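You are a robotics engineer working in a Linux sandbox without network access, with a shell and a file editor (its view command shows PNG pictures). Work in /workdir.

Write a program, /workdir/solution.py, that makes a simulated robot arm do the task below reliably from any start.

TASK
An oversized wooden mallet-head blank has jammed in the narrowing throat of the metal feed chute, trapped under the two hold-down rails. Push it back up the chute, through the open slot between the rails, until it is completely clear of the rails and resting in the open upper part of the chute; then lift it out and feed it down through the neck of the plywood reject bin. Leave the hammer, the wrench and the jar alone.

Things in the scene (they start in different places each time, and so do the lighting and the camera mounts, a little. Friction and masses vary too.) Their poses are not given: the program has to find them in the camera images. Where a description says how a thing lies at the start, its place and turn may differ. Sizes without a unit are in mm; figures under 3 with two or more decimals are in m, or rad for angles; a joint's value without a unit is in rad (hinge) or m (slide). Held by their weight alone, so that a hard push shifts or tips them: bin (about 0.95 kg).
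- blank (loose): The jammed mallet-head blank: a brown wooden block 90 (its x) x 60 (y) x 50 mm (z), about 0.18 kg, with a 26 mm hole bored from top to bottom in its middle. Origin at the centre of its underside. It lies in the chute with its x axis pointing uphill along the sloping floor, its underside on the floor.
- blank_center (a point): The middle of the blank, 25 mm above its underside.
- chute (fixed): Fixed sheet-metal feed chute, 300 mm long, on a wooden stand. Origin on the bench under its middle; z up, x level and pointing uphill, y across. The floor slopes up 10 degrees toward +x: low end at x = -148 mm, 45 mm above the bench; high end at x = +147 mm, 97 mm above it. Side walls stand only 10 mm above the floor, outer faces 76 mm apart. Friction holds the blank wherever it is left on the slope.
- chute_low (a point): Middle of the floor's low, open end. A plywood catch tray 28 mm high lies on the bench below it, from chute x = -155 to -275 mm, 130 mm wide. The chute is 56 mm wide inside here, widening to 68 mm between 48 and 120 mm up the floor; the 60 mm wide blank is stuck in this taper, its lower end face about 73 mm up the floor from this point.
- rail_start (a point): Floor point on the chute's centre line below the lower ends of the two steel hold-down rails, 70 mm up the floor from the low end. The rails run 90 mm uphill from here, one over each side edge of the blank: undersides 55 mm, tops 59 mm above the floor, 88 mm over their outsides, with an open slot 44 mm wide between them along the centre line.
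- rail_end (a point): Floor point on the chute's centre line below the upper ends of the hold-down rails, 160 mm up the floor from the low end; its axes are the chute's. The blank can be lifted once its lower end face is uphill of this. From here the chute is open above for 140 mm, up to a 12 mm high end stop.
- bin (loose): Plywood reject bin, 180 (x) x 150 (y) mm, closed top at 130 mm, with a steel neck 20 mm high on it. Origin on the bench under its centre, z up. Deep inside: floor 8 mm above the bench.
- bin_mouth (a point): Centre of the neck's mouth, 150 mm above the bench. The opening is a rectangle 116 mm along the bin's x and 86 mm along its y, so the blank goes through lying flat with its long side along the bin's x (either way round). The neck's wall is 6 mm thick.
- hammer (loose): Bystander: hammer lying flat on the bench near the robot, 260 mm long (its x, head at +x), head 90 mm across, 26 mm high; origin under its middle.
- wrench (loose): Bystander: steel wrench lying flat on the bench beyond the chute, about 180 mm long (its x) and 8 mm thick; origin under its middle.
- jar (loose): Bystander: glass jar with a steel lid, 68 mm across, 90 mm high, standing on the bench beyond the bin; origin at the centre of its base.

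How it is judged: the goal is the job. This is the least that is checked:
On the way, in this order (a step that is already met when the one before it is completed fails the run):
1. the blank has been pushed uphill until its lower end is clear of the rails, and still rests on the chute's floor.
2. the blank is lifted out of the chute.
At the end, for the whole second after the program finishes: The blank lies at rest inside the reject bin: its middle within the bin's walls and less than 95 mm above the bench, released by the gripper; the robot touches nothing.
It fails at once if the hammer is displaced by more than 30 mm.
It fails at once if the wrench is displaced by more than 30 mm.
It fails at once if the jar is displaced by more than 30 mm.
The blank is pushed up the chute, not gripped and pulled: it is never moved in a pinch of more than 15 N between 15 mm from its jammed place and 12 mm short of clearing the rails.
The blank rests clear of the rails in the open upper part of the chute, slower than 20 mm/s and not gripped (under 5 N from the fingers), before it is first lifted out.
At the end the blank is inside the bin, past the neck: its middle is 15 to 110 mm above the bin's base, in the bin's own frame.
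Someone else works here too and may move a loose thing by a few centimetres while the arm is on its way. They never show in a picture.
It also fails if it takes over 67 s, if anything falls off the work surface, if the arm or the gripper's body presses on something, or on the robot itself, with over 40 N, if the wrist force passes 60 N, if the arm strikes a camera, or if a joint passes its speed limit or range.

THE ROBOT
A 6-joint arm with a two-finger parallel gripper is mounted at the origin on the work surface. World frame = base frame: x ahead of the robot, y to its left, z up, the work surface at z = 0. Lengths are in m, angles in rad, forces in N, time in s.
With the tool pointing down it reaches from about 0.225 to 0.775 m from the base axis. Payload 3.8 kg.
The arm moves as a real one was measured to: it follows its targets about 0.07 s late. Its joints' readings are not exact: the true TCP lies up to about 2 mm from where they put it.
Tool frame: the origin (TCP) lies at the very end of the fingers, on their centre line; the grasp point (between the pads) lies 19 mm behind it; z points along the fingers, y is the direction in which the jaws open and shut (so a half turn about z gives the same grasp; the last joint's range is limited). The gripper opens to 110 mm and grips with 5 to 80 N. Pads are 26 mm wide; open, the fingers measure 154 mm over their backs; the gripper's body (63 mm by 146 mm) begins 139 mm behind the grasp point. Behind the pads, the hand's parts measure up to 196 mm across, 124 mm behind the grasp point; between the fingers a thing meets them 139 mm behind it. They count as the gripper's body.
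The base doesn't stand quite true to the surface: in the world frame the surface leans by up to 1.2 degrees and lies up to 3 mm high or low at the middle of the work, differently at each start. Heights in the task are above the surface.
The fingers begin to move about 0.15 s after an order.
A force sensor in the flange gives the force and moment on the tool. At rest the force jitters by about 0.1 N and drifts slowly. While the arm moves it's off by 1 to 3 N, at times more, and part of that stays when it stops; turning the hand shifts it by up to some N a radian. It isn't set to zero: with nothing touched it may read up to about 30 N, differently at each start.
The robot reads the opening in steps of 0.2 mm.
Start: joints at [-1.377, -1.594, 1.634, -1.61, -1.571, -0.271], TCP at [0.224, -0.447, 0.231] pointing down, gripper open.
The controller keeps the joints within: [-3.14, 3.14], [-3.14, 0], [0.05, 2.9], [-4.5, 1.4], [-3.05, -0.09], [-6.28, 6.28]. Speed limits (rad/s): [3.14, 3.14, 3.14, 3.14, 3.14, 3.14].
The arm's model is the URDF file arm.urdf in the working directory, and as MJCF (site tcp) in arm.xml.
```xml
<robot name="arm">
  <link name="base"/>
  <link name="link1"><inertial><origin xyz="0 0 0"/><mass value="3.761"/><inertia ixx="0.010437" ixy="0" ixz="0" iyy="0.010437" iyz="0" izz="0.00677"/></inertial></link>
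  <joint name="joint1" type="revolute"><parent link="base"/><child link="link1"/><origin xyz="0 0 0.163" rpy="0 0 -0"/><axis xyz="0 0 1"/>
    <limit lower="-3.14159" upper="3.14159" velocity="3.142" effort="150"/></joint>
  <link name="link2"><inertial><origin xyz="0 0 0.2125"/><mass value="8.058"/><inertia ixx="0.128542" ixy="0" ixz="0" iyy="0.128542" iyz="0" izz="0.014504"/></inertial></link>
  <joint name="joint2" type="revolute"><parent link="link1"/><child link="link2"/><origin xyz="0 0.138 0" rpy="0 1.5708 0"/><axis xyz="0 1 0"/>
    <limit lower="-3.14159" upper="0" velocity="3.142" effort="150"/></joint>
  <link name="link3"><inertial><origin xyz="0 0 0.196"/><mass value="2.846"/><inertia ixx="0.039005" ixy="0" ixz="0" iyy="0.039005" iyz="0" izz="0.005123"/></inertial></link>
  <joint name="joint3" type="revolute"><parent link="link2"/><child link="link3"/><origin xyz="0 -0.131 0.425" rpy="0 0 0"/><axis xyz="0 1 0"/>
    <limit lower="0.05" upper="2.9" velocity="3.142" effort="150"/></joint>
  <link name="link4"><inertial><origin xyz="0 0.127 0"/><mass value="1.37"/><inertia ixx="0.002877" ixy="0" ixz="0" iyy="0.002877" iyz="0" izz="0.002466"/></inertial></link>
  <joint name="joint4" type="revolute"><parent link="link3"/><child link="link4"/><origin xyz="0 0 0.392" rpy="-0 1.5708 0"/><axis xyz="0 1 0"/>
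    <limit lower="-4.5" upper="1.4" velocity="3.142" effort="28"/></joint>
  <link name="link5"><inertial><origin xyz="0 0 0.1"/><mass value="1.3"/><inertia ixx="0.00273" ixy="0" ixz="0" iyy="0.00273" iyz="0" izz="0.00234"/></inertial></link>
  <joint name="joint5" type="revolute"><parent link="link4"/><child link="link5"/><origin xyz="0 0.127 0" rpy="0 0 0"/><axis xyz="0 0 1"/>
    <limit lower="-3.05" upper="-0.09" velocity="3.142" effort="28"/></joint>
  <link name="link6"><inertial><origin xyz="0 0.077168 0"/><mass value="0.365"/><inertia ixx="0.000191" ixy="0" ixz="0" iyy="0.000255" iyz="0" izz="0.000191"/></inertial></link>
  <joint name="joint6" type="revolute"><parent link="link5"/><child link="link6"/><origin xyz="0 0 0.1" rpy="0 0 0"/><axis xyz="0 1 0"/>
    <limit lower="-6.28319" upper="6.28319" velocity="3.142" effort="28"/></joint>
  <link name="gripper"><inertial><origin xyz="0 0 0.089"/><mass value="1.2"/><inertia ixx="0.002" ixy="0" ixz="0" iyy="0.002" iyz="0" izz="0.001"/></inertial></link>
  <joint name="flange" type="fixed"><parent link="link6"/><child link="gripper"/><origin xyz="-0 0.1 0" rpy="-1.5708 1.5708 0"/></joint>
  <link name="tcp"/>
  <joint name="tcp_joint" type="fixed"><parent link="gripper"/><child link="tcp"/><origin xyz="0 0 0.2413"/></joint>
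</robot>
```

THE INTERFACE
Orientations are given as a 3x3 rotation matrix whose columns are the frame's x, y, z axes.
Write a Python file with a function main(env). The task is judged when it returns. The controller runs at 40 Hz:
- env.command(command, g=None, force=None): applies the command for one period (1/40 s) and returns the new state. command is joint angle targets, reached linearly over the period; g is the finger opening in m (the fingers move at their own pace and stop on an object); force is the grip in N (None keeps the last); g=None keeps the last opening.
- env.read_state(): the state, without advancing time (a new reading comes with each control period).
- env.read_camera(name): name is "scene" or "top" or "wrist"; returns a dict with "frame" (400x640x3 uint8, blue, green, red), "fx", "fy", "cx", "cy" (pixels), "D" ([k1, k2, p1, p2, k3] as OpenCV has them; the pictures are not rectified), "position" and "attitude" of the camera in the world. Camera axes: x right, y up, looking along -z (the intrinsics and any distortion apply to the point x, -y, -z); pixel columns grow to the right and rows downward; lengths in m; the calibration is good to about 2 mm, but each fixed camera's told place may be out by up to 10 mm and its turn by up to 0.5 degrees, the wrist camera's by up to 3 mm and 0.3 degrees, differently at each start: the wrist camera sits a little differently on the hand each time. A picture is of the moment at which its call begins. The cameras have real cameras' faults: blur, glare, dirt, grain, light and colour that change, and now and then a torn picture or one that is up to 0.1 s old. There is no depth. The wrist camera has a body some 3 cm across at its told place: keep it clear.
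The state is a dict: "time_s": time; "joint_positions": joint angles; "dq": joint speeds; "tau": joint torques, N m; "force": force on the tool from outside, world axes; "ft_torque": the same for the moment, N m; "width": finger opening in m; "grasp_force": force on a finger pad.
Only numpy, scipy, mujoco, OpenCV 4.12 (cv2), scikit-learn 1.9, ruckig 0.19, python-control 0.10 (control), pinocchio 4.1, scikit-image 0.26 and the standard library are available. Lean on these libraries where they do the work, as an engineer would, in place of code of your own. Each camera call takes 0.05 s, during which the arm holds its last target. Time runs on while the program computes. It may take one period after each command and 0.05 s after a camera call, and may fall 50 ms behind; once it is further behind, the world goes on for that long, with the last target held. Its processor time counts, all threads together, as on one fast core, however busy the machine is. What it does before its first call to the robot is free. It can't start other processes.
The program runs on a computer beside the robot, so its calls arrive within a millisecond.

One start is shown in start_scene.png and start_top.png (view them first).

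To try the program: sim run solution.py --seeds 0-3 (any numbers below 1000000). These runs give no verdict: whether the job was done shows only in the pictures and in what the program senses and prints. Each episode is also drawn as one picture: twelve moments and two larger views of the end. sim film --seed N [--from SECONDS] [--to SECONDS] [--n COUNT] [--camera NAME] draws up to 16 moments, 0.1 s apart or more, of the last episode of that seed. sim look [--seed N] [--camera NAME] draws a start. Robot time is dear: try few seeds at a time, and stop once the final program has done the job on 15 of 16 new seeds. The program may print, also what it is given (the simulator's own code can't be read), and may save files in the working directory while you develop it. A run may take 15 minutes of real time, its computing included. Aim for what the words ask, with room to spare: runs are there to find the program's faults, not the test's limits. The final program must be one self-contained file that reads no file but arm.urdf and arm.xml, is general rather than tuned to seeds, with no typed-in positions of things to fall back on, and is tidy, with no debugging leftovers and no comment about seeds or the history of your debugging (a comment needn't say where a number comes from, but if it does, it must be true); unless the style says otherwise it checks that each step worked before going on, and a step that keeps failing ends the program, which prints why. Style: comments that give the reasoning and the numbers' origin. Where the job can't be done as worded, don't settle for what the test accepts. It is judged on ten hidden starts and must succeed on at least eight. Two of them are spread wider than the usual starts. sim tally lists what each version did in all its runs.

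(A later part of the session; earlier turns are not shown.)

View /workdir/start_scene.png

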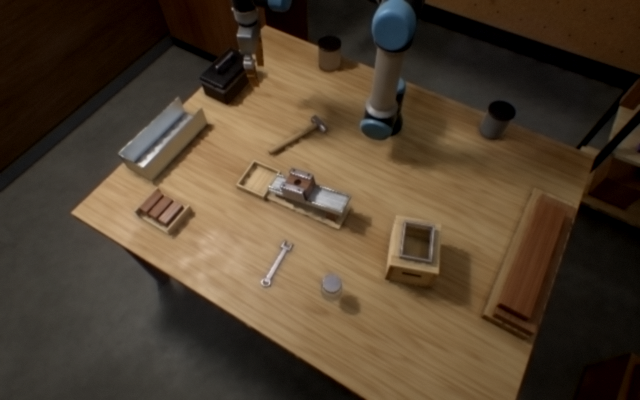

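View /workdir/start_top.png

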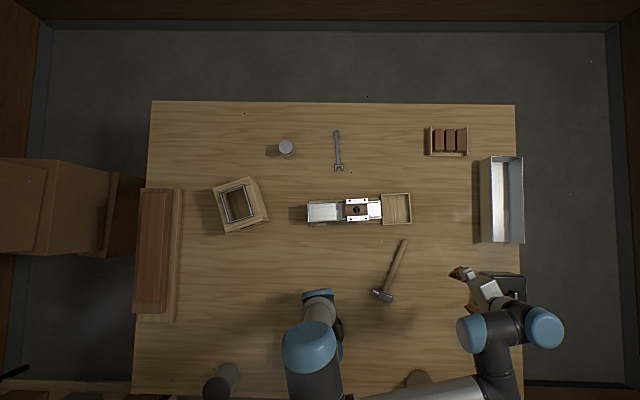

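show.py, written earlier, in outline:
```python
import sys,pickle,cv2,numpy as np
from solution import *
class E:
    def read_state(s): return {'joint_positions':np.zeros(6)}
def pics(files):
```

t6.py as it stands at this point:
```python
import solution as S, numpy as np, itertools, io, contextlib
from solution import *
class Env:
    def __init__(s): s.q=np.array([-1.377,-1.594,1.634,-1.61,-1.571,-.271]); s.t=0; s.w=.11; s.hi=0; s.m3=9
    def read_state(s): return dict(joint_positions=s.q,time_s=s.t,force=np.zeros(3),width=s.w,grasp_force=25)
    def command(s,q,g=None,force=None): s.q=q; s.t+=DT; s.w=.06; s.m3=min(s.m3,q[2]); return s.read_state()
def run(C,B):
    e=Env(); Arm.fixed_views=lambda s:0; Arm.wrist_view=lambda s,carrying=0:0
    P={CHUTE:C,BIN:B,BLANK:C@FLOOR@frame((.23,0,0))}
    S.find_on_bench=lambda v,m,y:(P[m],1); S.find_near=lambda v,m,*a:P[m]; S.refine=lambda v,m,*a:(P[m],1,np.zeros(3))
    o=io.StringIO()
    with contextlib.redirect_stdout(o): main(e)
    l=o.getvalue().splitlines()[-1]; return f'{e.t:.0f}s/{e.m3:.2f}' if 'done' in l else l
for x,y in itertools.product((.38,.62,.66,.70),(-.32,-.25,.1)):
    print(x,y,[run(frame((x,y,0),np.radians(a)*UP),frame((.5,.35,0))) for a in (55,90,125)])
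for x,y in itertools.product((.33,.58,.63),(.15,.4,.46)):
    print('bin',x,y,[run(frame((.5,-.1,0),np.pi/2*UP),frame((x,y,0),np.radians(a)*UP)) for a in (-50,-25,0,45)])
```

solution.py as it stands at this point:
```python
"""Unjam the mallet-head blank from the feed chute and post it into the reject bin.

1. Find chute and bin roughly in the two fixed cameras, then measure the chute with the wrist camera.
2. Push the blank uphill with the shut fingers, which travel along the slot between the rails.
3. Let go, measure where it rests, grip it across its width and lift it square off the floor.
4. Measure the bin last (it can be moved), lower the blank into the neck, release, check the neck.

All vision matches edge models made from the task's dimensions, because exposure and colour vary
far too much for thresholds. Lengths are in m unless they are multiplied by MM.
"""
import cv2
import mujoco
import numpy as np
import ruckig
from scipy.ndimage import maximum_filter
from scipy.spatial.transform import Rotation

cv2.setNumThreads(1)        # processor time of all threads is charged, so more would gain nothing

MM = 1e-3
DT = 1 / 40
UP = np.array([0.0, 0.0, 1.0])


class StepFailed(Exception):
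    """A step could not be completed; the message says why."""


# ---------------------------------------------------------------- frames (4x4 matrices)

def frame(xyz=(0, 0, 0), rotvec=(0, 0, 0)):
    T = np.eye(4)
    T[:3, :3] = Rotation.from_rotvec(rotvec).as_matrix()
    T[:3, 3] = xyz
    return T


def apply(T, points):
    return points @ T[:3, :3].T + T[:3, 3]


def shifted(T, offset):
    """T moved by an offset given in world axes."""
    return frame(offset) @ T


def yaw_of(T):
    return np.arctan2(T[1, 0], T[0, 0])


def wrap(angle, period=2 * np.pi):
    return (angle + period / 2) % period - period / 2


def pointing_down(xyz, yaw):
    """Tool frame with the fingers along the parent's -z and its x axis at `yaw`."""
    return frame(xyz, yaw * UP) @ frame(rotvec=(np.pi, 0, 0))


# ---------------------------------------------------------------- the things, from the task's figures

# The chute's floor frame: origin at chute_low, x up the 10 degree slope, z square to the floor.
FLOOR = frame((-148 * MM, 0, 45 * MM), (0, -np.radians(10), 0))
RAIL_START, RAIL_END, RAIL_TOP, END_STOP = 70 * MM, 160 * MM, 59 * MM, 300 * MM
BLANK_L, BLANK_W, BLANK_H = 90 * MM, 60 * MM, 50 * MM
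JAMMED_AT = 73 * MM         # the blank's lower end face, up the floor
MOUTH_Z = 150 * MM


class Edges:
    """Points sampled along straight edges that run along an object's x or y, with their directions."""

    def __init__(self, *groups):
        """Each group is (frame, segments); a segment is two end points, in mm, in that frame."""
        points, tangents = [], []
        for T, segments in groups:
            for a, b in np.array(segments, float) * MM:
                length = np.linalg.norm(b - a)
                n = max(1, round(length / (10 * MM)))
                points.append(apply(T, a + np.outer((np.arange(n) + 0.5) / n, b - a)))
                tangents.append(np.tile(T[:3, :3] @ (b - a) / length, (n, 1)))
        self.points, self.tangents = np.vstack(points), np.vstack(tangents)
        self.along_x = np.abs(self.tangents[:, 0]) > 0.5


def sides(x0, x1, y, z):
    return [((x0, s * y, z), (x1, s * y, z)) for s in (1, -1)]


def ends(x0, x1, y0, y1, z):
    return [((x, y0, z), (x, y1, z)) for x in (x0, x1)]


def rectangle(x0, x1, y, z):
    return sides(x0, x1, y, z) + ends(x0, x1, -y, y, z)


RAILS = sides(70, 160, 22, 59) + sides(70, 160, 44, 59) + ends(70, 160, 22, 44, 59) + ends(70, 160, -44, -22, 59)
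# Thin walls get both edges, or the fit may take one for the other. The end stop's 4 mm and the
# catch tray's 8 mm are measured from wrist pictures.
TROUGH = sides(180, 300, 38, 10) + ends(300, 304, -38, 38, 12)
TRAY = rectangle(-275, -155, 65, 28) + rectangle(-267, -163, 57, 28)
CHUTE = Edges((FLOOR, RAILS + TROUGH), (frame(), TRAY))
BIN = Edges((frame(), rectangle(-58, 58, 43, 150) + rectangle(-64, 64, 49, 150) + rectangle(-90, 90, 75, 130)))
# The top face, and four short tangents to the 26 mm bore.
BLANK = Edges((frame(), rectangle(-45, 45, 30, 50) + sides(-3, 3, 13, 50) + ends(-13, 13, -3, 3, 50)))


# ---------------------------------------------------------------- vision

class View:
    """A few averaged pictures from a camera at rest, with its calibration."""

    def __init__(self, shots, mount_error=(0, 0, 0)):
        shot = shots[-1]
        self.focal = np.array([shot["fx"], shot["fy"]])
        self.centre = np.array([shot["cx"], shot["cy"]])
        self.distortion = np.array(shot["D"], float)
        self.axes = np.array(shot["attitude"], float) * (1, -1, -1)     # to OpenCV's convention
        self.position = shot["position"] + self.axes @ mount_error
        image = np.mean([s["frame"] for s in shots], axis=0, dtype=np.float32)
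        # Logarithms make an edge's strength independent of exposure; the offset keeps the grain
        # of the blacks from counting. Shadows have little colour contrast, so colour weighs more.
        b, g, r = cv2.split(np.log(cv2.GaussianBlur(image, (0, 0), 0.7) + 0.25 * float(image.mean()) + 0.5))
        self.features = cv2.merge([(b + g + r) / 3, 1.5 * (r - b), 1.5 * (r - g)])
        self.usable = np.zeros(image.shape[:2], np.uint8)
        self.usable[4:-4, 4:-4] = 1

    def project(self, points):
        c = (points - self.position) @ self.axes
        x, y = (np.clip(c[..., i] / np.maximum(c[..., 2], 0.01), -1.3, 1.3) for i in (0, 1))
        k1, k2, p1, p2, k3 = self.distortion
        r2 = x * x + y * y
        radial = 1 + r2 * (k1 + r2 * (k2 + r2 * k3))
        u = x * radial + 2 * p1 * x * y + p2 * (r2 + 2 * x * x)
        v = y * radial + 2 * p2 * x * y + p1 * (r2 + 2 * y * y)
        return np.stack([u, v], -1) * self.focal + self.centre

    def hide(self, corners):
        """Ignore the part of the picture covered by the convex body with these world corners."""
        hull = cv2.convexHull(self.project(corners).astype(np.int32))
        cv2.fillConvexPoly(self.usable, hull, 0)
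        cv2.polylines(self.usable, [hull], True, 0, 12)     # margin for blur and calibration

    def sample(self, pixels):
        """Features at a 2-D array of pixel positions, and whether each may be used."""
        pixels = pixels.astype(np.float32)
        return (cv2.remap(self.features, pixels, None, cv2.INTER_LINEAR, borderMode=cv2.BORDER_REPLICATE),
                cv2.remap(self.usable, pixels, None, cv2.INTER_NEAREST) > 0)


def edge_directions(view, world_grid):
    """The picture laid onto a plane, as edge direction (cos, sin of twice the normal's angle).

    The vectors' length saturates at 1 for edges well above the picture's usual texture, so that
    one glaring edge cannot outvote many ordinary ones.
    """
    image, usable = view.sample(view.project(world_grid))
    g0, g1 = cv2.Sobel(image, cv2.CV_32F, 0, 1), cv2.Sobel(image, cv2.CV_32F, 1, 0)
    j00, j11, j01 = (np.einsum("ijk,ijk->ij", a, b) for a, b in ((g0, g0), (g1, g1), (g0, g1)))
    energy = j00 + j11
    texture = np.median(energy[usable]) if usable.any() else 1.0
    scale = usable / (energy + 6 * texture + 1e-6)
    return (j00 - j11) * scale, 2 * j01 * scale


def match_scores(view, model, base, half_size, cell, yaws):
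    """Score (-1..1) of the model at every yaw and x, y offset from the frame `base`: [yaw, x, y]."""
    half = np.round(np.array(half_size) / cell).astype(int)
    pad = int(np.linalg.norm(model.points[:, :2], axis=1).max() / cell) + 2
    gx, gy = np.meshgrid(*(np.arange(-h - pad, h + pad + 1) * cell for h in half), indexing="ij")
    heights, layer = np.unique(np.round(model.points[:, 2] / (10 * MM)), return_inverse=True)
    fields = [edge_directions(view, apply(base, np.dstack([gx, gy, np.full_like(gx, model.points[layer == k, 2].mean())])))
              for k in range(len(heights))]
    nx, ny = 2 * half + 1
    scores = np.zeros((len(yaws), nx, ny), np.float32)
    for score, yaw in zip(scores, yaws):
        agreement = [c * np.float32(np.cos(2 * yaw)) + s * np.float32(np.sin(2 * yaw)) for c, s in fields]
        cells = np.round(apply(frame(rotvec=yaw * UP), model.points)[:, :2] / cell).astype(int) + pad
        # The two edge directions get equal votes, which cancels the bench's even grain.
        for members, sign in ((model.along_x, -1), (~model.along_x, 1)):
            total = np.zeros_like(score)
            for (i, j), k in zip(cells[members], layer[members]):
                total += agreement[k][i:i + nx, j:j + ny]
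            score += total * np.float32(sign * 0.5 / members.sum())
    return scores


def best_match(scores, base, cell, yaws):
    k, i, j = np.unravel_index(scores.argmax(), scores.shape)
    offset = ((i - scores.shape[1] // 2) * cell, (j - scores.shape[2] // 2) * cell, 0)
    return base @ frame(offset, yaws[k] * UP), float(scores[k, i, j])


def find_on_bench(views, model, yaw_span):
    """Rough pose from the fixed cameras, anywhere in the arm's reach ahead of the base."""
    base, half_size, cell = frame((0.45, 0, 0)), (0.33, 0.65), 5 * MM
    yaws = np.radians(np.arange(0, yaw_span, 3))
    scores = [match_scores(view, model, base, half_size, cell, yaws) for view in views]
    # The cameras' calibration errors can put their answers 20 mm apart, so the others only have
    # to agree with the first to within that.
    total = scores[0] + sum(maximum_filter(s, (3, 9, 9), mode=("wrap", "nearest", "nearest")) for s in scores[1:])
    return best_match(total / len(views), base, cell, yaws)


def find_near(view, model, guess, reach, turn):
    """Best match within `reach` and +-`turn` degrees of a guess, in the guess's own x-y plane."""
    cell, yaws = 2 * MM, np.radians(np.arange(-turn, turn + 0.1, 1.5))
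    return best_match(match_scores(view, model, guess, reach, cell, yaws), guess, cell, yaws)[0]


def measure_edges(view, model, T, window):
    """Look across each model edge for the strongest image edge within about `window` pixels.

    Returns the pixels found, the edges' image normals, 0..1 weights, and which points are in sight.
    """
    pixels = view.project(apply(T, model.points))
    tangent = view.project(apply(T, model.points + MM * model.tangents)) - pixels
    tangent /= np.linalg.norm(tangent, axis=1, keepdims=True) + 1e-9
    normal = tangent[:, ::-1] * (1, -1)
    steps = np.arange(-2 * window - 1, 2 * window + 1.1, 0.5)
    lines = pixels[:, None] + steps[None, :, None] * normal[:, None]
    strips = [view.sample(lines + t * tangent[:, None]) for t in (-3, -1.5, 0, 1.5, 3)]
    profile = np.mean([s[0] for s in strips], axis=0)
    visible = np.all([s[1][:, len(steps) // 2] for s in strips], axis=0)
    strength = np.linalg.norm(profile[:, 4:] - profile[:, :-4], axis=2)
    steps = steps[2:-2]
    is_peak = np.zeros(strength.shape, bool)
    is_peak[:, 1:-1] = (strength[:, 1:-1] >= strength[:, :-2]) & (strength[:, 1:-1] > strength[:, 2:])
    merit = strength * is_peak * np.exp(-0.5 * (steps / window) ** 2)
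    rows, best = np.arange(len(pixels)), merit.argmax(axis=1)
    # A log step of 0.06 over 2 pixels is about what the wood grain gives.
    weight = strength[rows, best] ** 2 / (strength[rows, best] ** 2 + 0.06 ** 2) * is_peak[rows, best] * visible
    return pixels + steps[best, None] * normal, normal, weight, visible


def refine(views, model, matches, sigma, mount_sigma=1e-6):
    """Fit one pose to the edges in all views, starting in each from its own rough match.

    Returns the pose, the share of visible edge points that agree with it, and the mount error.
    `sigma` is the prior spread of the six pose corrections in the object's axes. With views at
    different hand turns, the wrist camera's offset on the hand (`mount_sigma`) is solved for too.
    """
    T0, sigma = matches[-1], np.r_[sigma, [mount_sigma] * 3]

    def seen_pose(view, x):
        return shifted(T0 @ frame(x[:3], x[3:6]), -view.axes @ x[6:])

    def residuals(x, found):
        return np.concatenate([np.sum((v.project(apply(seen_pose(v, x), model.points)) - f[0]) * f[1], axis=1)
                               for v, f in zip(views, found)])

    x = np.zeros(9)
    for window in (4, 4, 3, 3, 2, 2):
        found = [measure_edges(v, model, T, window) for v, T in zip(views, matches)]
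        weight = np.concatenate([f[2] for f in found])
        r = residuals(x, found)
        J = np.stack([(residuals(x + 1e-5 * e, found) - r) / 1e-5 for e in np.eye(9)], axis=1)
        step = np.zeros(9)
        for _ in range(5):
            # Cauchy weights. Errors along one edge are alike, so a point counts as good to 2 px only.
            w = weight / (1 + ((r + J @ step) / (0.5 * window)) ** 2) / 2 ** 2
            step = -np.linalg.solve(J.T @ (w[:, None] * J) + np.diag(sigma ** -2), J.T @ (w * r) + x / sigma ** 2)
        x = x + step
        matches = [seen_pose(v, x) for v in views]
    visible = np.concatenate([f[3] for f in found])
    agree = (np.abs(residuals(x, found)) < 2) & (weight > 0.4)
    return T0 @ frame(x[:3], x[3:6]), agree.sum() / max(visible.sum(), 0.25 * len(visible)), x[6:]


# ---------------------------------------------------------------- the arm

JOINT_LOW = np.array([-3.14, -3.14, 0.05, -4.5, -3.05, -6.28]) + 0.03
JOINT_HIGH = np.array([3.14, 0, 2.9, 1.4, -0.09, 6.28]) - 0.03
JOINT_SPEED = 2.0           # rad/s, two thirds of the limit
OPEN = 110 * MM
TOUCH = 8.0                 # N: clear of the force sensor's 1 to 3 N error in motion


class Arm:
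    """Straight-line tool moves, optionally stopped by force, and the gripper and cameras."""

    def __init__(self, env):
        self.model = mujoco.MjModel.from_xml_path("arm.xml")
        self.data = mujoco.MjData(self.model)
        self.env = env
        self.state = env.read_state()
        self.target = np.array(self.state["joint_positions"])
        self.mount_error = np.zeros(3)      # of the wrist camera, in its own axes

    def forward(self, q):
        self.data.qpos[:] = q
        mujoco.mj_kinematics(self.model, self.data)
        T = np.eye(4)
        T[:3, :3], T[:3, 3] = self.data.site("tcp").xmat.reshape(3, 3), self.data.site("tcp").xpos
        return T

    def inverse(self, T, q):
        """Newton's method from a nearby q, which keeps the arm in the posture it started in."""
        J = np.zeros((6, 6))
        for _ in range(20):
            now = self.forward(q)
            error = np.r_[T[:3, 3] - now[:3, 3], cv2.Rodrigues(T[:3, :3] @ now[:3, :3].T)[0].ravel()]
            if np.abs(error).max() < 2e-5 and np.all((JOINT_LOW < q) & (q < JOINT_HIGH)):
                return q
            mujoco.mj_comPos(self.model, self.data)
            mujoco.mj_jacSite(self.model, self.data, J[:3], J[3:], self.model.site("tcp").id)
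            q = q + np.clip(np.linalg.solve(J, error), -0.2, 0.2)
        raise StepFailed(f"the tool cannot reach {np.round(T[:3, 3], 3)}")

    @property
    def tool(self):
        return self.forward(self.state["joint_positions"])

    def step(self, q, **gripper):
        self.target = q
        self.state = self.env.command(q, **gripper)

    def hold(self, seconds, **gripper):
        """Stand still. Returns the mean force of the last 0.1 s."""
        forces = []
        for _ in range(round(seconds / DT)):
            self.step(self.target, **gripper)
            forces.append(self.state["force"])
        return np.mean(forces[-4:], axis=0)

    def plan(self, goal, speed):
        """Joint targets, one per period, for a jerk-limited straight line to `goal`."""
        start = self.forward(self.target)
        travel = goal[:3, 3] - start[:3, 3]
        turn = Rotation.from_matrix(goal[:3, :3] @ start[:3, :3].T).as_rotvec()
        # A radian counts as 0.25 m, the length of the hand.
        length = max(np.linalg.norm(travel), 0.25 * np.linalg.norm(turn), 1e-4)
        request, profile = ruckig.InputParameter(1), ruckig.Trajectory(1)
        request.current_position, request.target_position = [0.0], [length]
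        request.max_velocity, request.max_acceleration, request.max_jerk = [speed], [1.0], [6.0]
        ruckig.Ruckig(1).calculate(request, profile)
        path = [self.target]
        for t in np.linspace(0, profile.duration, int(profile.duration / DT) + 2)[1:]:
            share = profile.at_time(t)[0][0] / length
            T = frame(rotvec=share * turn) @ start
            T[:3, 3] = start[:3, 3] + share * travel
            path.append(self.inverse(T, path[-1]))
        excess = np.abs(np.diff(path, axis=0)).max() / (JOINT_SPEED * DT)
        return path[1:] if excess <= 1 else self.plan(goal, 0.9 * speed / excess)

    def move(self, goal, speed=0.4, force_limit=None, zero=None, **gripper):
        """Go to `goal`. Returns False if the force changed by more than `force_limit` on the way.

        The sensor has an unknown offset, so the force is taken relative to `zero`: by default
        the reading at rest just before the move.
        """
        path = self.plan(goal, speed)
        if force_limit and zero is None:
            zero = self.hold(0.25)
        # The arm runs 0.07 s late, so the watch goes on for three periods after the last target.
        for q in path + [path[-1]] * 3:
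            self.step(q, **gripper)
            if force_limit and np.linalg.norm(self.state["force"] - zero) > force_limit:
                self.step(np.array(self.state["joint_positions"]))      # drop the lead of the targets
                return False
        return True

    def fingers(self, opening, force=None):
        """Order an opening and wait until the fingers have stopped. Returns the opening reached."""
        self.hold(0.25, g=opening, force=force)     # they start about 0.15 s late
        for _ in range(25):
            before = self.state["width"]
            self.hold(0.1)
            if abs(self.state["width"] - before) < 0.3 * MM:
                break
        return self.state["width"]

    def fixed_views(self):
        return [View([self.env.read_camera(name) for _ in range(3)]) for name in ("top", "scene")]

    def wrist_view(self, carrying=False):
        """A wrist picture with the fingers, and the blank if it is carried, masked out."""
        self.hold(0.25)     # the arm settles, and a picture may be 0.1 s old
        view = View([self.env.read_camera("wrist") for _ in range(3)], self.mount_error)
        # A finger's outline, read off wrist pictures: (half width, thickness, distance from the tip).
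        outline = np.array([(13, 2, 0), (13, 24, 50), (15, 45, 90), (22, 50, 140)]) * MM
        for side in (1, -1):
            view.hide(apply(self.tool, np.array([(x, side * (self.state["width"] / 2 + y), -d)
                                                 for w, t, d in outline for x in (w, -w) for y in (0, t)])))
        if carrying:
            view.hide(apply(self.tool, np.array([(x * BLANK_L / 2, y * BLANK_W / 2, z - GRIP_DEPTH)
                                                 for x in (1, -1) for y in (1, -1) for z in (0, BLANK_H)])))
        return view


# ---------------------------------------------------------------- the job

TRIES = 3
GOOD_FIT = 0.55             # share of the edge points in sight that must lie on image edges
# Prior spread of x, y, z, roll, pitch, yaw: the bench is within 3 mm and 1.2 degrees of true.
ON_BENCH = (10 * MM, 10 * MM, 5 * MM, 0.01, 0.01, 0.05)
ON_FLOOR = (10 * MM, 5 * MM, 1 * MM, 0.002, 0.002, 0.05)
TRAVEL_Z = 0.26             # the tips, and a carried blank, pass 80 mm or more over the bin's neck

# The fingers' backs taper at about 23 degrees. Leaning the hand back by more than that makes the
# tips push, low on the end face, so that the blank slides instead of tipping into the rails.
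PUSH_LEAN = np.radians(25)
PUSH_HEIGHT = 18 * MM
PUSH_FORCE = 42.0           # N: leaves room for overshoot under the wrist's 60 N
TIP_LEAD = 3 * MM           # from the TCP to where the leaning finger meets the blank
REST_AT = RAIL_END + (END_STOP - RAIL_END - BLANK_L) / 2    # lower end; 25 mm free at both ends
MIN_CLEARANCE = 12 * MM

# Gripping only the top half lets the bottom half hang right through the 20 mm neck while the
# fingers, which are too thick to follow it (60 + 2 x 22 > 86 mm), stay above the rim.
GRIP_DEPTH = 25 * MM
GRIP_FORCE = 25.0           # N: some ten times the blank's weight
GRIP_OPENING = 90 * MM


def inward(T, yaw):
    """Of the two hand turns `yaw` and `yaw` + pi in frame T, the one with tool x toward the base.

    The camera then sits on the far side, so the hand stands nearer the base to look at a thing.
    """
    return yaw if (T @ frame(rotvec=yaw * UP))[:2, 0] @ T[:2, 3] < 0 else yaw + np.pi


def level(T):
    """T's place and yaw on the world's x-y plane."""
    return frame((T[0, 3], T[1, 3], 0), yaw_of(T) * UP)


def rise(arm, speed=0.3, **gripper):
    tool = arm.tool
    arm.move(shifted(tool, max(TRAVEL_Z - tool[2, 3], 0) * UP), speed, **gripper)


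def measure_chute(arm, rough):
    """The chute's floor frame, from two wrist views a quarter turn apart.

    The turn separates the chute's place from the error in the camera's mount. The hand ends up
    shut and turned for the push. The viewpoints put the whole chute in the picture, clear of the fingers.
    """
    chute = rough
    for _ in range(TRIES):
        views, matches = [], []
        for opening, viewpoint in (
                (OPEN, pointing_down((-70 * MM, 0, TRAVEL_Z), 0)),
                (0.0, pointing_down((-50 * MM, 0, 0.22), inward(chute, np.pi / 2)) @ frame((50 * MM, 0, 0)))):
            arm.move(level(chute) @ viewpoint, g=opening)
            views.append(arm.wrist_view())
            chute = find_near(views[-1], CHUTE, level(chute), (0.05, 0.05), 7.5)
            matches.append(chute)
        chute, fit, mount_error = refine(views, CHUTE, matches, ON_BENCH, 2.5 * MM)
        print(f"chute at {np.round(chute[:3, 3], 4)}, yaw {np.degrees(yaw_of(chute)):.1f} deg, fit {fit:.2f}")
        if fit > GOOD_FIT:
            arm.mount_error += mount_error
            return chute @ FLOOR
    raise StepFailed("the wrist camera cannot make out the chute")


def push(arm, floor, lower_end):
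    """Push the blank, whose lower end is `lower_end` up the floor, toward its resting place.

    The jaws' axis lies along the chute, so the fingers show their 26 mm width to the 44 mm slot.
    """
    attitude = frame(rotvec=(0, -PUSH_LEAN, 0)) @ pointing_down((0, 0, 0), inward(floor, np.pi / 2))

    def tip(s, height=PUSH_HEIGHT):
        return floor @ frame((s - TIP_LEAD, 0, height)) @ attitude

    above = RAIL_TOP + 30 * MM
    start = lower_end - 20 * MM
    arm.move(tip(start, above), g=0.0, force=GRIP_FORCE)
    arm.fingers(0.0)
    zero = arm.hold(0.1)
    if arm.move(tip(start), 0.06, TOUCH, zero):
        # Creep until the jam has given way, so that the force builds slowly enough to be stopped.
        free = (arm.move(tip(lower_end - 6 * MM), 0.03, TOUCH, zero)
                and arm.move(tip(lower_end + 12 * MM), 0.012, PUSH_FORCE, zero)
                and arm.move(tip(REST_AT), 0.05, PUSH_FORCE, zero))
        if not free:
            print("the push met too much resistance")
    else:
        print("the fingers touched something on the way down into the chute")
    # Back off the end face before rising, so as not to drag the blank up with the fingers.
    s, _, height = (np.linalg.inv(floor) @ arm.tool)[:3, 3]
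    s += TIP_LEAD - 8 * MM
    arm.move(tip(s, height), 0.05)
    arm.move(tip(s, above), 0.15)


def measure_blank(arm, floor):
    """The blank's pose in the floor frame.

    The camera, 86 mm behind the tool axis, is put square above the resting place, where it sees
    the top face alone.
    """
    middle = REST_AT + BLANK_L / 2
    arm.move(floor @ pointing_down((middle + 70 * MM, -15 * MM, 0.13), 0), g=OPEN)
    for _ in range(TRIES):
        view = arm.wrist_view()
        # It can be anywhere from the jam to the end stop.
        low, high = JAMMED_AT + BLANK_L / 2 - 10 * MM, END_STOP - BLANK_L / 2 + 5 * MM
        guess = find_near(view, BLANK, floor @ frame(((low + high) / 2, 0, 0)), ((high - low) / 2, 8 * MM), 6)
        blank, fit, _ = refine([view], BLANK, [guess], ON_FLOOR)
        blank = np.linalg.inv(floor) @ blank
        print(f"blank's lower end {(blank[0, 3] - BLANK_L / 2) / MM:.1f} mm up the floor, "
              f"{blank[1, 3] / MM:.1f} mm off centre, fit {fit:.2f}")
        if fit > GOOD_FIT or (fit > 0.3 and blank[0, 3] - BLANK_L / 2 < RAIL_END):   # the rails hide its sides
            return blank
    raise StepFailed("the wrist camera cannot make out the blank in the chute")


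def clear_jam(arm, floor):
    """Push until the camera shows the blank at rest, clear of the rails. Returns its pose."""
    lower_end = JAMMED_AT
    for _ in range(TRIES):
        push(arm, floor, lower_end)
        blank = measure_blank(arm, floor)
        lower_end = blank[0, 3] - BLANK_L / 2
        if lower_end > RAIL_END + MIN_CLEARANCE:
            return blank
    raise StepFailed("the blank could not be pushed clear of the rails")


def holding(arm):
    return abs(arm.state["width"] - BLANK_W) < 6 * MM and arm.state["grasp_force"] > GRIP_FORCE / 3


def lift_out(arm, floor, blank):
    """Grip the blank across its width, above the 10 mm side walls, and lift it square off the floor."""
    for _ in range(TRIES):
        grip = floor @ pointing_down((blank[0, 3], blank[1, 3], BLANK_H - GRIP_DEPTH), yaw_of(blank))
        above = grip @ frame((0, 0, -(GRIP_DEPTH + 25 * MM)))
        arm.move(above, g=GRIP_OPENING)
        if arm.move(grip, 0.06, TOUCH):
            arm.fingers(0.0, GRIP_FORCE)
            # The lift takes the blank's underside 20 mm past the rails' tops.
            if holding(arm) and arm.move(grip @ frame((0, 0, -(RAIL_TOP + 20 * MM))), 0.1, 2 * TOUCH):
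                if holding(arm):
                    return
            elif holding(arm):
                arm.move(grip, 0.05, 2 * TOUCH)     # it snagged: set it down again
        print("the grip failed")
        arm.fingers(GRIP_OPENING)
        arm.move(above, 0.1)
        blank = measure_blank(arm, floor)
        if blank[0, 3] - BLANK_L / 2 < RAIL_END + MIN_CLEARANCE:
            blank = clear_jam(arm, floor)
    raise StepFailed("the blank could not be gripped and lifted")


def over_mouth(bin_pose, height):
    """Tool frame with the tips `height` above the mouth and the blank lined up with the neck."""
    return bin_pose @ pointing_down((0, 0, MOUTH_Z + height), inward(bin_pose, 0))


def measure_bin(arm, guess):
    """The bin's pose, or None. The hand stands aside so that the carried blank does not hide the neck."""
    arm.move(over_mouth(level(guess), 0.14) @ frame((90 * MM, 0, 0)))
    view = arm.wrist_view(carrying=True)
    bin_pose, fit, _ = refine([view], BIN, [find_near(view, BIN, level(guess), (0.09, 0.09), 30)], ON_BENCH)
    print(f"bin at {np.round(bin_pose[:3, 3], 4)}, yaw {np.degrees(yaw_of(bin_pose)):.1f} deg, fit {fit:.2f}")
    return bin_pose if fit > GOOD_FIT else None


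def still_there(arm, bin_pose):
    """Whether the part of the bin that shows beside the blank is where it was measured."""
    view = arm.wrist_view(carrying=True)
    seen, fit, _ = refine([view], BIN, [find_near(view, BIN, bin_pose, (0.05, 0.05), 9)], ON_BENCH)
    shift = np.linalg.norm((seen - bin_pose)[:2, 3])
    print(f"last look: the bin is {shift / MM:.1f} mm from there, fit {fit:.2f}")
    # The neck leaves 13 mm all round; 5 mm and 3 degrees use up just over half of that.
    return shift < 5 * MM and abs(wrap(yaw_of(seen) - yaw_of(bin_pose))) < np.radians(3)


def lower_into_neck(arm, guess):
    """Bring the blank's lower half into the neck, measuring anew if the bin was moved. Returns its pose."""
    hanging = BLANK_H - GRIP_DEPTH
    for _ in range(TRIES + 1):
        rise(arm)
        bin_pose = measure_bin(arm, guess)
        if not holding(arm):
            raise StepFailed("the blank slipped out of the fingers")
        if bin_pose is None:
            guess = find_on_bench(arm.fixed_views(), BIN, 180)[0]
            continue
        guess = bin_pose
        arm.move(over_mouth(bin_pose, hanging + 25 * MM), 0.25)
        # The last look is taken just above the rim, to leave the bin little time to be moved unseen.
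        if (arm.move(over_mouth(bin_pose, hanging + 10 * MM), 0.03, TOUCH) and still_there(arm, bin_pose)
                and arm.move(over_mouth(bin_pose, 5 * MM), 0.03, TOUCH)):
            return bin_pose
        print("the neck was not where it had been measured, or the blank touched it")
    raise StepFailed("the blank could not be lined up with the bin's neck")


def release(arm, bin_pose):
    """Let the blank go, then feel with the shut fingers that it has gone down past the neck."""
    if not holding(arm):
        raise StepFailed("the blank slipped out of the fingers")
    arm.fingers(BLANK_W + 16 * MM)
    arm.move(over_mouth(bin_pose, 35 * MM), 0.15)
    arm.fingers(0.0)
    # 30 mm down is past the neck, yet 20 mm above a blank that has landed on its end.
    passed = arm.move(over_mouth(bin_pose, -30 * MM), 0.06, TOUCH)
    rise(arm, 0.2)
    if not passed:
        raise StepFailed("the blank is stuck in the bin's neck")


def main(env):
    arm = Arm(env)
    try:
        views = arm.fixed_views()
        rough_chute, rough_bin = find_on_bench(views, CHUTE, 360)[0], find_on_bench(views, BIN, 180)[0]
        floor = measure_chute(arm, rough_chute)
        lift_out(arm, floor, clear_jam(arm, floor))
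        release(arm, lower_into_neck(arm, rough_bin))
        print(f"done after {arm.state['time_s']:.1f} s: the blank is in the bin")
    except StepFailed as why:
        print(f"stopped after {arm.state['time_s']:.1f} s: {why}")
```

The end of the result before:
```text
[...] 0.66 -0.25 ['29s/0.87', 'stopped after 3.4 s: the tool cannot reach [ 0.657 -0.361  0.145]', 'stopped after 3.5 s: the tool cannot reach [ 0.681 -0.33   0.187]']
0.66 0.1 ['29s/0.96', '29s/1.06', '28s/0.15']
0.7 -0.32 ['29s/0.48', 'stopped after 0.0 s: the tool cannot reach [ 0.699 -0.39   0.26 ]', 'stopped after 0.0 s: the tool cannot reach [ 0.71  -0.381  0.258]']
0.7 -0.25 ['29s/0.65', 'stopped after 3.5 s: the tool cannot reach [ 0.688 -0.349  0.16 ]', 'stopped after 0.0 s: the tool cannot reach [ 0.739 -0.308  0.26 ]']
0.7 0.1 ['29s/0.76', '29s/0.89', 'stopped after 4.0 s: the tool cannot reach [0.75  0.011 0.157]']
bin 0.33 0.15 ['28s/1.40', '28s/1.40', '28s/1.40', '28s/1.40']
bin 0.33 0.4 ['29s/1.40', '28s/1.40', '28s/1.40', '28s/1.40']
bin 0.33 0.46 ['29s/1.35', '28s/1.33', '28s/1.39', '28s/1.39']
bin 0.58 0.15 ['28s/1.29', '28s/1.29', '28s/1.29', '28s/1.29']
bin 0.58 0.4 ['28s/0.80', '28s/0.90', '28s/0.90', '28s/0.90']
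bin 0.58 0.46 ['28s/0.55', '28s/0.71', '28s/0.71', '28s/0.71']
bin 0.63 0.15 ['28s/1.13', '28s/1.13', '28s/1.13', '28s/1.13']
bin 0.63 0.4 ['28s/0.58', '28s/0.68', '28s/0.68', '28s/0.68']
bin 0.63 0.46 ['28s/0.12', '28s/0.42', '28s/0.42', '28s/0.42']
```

```bash
cd /workdir; cat > t7.py <<'E'
from show import *
import glob
def sc(v,m,g,r,turn=3):
    cell,yaws=2*MM,np.radians(np.arange(-turn,turn+.1,1.5))
    return round(best_match(match_scores(v,m,g,r,cell,yaws),g,cell,yaws)[1],2)
for f in sorted(glob.glob('r/*')):
    log,shots,fits=pickle.load(open(f,'rb'))
    def vw(x):
        v=View(shots[x['shot']-2:x['shot']+1]); v.usable=x['usable']; return v
    V=[vw(x) for x in fits[:2]]; g=level(fits[1]['T'])
    print('chute',[[sc(v,CHUTE,g@frame(o,a*UP),(.03,.03)) for v in V] for o,a in (((0,0,0),0),((.08,0,0),0),((0,.07,0),0),((-.1,0,0),np.pi))],
      'bin',[sc(vw(fits[3]),BIN,level(fits[3]['T'])@frame(o,a*UP),(.02,.02)) for o,a in (((0,0,0),0),((.06,0,0),0),((0,.06,0),0),((0,0,0),np.pi/2),((0,.2,0),0))],
      'last',sc(vw(fits[-1]),BIN,fits[-1]['T'],(.05,.05)),
      'blank',[sc(vw(fits[2]),BLANK,fits[2]['T']@frame(o),r) for o,r in (((-.03,0,0),(.075,.008)),((.03,0,0),(.02,.008)),((-.03,0,0),(.02,.008)),((-.07,0,0),(.02,.008)))])
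E
python t7.py
```

```text
chute [[0.63, 0.76], [0.24, 0.21], [0.15, 0.2], [0.23, 0.33]] bin [0.58, 0.23, 0.1, 0.34, 0.07] last 0.42 blank [0.91, 0.57, 0.44, 0.31]
chute [[0.66, 0.78], [0.27, 0.23], [0.16, 0.18], [0.29, 0.36]] bin [0.52, 0.16, 0.05, 0.3, 0.05] last 0.35 blank [0.86, 0.58, 0.44, 0.29]
chute [[0.54, 0.7], [0.18, 0.2], [0.12, 0.2], [0.21, 0.32]] bin [0.47, 0.15, 0.06, 0.28, 0.04] last 0.28 blank [0.81, 0.51, 0.38, 0.26]
chute [[0.59, 0.69], [0.17, 0.19], [0.16, 0.2], [0.2, 0.31]] bin [0.51, 0.16, 0.07, 0.3, 0.09] last 0.37 blank [0.89, 0.56, 0.46, 0.31]
chute [[0.54, 0.72], [0.15, 0.24], [0.15, 0.19], [0.19, 0.32]] bin [0.49, 0.16, 0.08, 0.4, 0.08] last 0.3 blank [0.72, 0.53, 0.34, 0.22]
chute [[0.61, 0.72], [0.19, 0.21], [0.18, 0.23], [0.25, 0.37]] bin [0.66, 0.23, 0.12, 0.38, 0.04] last 0.44 blank [0.91, 0.57, 0.4, 0.27]
```

```bash
cd /workdir; python - <<'E'
s=open('solution.py').read()
def rep(a,b):
    global s
    assert s.count(a)==1,a
    s=s.replace(a,b)
rep('''"""Best match within `reach` and +-`turn` degrees of a guess, in the guess's own x-y plane."""''','''"""Best pose, and its score, within `reach` and +-`turn` degrees of a guess, in its x-y plane."""''')
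rep("guess, cell, yaws)[0]","guess, cell, yaws)")
rep("return best_match(total / len(views), base, cell, yaws)","return best_match(total, base, cell, yaws)[0]")
rep("Returns the pixels found, the edges' image normals, 0..1 weights, and which points are in sight.","Returns the pixels found, the edges' image normals, and 0..1 weights (0: hidden or no edge).")
rep("normal, weight, visible\n","normal, weight\n")
rep('''    Returns the pose, the share of visible edge points that agree with it, and the mount error.
''','')
rep('''different hand turns, the wrist camera's offset on the hand (`mount_sigma`) is solved for too.
''','''different hand turns, the error in the wrist camera's place on the hand (`mount_sigma`) is
    solved for too. Returns the pose and that error.
''')
a=s.index("    visible = np.concatenate([f[3]"); b=s.index("\n\n# ---------------------------------------------------------------- the arm")
s=s[:a]+"    return T0 @ frame(x[:3], x[3:6]), x[6:]\n"+s[b:]
rep('''GOOD_FIT = 0.55             # share of the edge points in sight that must lie on image edges
''','''# Least match scores, set between those of true and of displaced poses in wrist pictures.
# The bin's is low because the hand hides part of it.
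CHUTE_SCORE, BLANK_SCORE, BIN_SCORE = 0.42, 0.58, 0.3
''')
rep('''# The fingers' backs taper at about 23 degrees. Leaning the hand back by more than that makes the
# tips push, low on the end face, so that the blank slides instead of tipping into the rails.
PUSH_LEAN = np.radians(25)
''','''# Leaning the hand back by more than the fingers' taper makes the tips push, low on the end face,
# so that the blank slides instead of tipping into the rails. Leaning costs reach, so a chute far
# from the base gets less of it. Leans are from the floor's normal: the last one is upright.
FINGER_TAPER = np.radians(23)       # of a finger's back, read off wrist pictures
PUSH_LEANS = np.radians([25, 18, 10, 0, -10])
''')
rep("TIP_LEAD = 3 * MM           # from the TCP to where the leaning finger meets the blank","TIP_LEAD = 3 * MM           # from the TCP to the back of a finger's tip")
rep("views, matches = [], []","views, matches, scores = [], [], []")
rep('''            chute = find_near(views[-1], CHUTE, level(chute), (0.05, 0.05), 7.5)
            matches.append(chute)
        chute, fit, mount_error =''','''            chute, score = find_near(views[-1], CHUTE, level(chute), (0.05, 0.05), 7.5)
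            matches.append(chute)
            scores.append(score)
        chute, mount_error =''')
rep('''f"chute at {np.round(chute[:3, 3], 4)}, yaw {np.degrees(yaw_of(chute)):.1f} deg, fit {fit:.2f}")
        if fit > GOOD_FIT:''','''f"chute {describe(chute)}, score {np.mean(scores):.2f}")
        if np.mean(scores) > CHUTE_SCORE:''')
rep('''def rise(arm, speed=0.3, **gripper):''','''def describe(T):
    x, y, z = T[:3, 3] / MM
    return f"at ({x:.0f}, {y:.0f}, {z:.0f}) mm, yaw {np.degrees(yaw_of(T)):.1f} deg"


def rise(arm, speed=0.3):''')
rep("* UP), speed, **gripper)","* UP), speed)")
a=s.index("    attitude = frame(rotvec=(0, -PUSH_LEAN"); b=s.index("    arm.move(tip(start, above), g=0.0")
s=s[:a]+'''    above, start = RAIL_TOP + 30 * MM, lower_end - 20 * MM
    for lean in PUSH_LEANS:
        # With less lean than taper, the finger's back meets the blank's top edge ahead of the tip.
        lead = TIP_LEAD + (BLANK_H - PUSH_HEIGHT) * np.tan(max(FINGER_TAPER - lean, 0))
        hand = frame((-lead, 0, 0), (0, -lean, 0)) @ pointing_down((0, 0, 0), inward(floor, np.pi / 2))

        def tip(s, height=PUSH_HEIGHT):
            """Tool frame that would just touch an end face lying `s` up the floor."""
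            return floor @ frame((s, 0, height)) @ hand

        if all(arm.reaches_easily(tip(s, h)) for s in (start, REST_AT) for h in (above, PUSH_HEIGHT)):
            break

'''+s[b:]
rep("s += TIP_LEAD - 8 * MM","s += lead - 8 * MM")
rep('''    @property
    def tool(self):''','''    def reaches_easily(self, T):
        """Whether T can be reached with the elbow well short of straight, where it would race."""
        try:
            return self.inverse(T, self.target)[2] > 0.4
        except StepFailed:
            return False

    @property
    def tool(self):''')
rep('''        guess = find_near(view, BLANK, floor @ frame(((low + high) / 2, 0, 0)), ((high - low) / 2, 8 * MM), 6)
        blank, fit, _ = refine([view], BLANK, [guess], ON_FLOOR)
        blank = np.linalg.inv(floor) @ blank
''','''        match, score = find_near(view, BLANK, floor @ frame(((low + high) / 2, 0, 0)), ((high - low) / 2, 8 * MM), 6)
        blank = np.linalg.inv(floor) @ refine([view], BLANK, [match], ON_FLOOR)[0]
''')
rep('''off centre, fit {fit:.2f}")
        if fit > GOOD_FIT or (fit > 0.3 and blank[0, 3] - BLANK_L / 2 < RAIL_END):   # the rails hide its sides
''','''off centre, score {score:.2f}")
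        # Under the rails, which hide its sides, only half the score is to be had.
        if score > BLANK_SCORE * (0.5 if blank[0, 3] - BLANK_L / 2 < RAIL_END else 1):
''')
a=s.index("    bin_pose, fit, _ = refine"); b=s.index("\n\ndef still_there")
s=s[:a]+'''    match, score = find_near(view, BIN, level(guess), (0.09, 0.09), 30)
    bin_pose = refine([view], BIN, [match], ON_BENCH)[0]
    print(f"bin {describe(bin_pose)}, score {score:.2f}")
    return bin_pose if score > BIN_SCORE else None
'''+s[b:]
rep("seen, fit, _ = refine([view], BIN, [find_near(view, BIN, bin_pose, (0.05, 0.05), 9)], ON_BENCH)","seen = refine([view], BIN, [find_near(view, BIN, bin_pose, (0.05, 0.05), 9)[0]], ON_BENCH)[0]")
rep(" mm from there, fit {fit:.2f}"," mm from there")
rep('''    for _ in range(TRIES + 1):
        rise(arm)
''','''    rise(arm)
    over_chute = arm.tool
    for _ in range(TRIES + 1):
''')
rep('''            guess = find_on_bench(arm.fixed_views(), BIN, 180)[0]
''','''            arm.move(over_chute)    # out of the fixed cameras' way
            guess = find_on_bench(arm.fixed_views(), BIN, 180)
''')
rep('''or the blank touched it")
''','''or the blank touched it")
        rise(arm)
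''')
rep("find_on_bench(views, CHUTE, 360)[0], find_on_bench(views, BIN, 180)[0]","find_on_bench(views, CHUTE, 360), find_on_bench(views, BIN, 180)")
open('solution.py','w').write(s)

s=open('dbg_tail.py').read().replace("o[2]","o[1]").replace("fit=o[1]","fit=0"); open('dbg_tail.py','w').write(s)
s=open('t6.py').read().replace("y:(P[m],1)","y:P[m]").replace("find_near=lambda v,m,*a:P[m]","find_near=lambda v,m,*a:(P[m],1)").replace("(P[m],1,np.zeros(3))","(P[m],np.zeros(3))"); open('t6.py','w').write(s)
E
python t6.py | head -12
# fault injection A: upright push (far-chute fallback).  B: first push stops short, rough bin guess badly wrong
rm r/*
(cat solution.py; echo "PUSH_LEANS=PUSH_LEANS[-1:]"; cat dbg_tail.py) > dbgA.py
(cat solution.py; cat <<'E'
_push=push; _n=[0]
def push(arm,floor,le):
    global REST_AT
    keep=REST_AT
    if _n[0]==0: REST_AT=.125
    _n[0]+=1; _push(arm,floor,le); REST_AT=keep
_low=lower_into_neck
def lower_into_neck(arm,g): return _low(arm,shifted(g,(-.17,0,0)))
E
cat dbg_tail.py) > dbgB.py
sim run dbgA.py --seeds 7; sim run dbgB.py --seeds 8; python show.py r/*
```

View /workdir/m.png

```text
0.38 -0.32 ['28s/1.26', '28s/1.03', '28s/0.65']
0.38 -0.25 ['28s/1.26', '28s/1.26', '28s/0.94']
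0.38 0.1 ['29s/1.26', '28s/1.26', '28s/1.26']
0.62 -0.32 ['29s/0.93', '28s/0.45', '29s/0.58']
0.62 -0.25 ['28s/1.04', '28s/0.43', '28s/0.48']
0.62 0.1 ['29s/1.12', '29s/1.21', '28s/0.62']
0.66 -0.32 ['29s/0.74', '29s/0.50', '29s/0.21']
0.66 -0.25 ['29s/0.87', '28s/0.58', '29s/0.55']
0.66 0.1 ['29s/0.96', '29s/1.06', '28s/0.49']
0.7 -0.32 ['29s/0.48', 'stopped after 0.0 s: the tool cannot reach [ 0.699 -0.39   0.26 ]', 'stopped after 0.0 s: the tool cannot reach [ 0.71  -0.381  0.258]']
0.7 -0.25 ['29s/0.65', '29s/0.51', 'stopped after 0.0 s: the tool cannot reach [ 0.739 -0.308  0.26 ]']
0.7 0.1 ['29s/0.76', '29s/0.89', '28s/0.68']
seed 7: ran (32.92 s, 0.92 s of it while the program computed)
  peaks (forces smoothed over 0.04 s; joint_speed as a share of its limit): {'wrist_N': 2.73, 'joint_speed': 0.54}
  printed:
    chute at (553, -91, 4) mm, yaw 80.6 deg, score 0.72
    blank's lower end 185.1 mm up the floor, -1.4 mm off centre, score 0.87
    bin at (408, 186, 4) mm, yaw 167.3 deg, score 0.63
    last look: the bin is 0.2 mm from there
    done after 31.6 s: the blank is in the bin
    r/382936.pkl
seed 7 drawn, picture: /workdir/pics/film_13_7.png
1 run
seed 8: ran (52.1 s, 1.12 s of it while the program computed)
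  peaks (forces smoothed over 0.04 s; joint_speed as a share of its limit): {'wrist_N': 2.77, 'joint_speed': 0.58}; upsets: ['bin was moved 16 mm at 39.7 s']
  printed:
    chute at (555, -94, 5) mm, yaw 99.5 deg, score 0.70
    blank's lower end 125.3 mm up the floor, -0.6 mm off centre, score 0.53
    blank's lower end 186.1 mm up the floor, -0.4 mm off centre, score 0.91
    bin at (322, 396, -1) mm, yaw 166.3 deg, score 0.12
    bin at (498, 351, -1) mm, yaw 165.9 deg, score 0.62
    last look: the bin is 16.2 mm from there
    the neck was not where it had been measured, or the blank touched it
    bin at (507, 364, -1) mm, yaw 165.8 deg, score 0.62
    last look: the bin is 0.9 mm from there
    done after 50.8 s: the blank is in the bin
    r/421679.pkl
seed 8 drawn, picture: /workdir/pics/film_14_8.png
1 run
```

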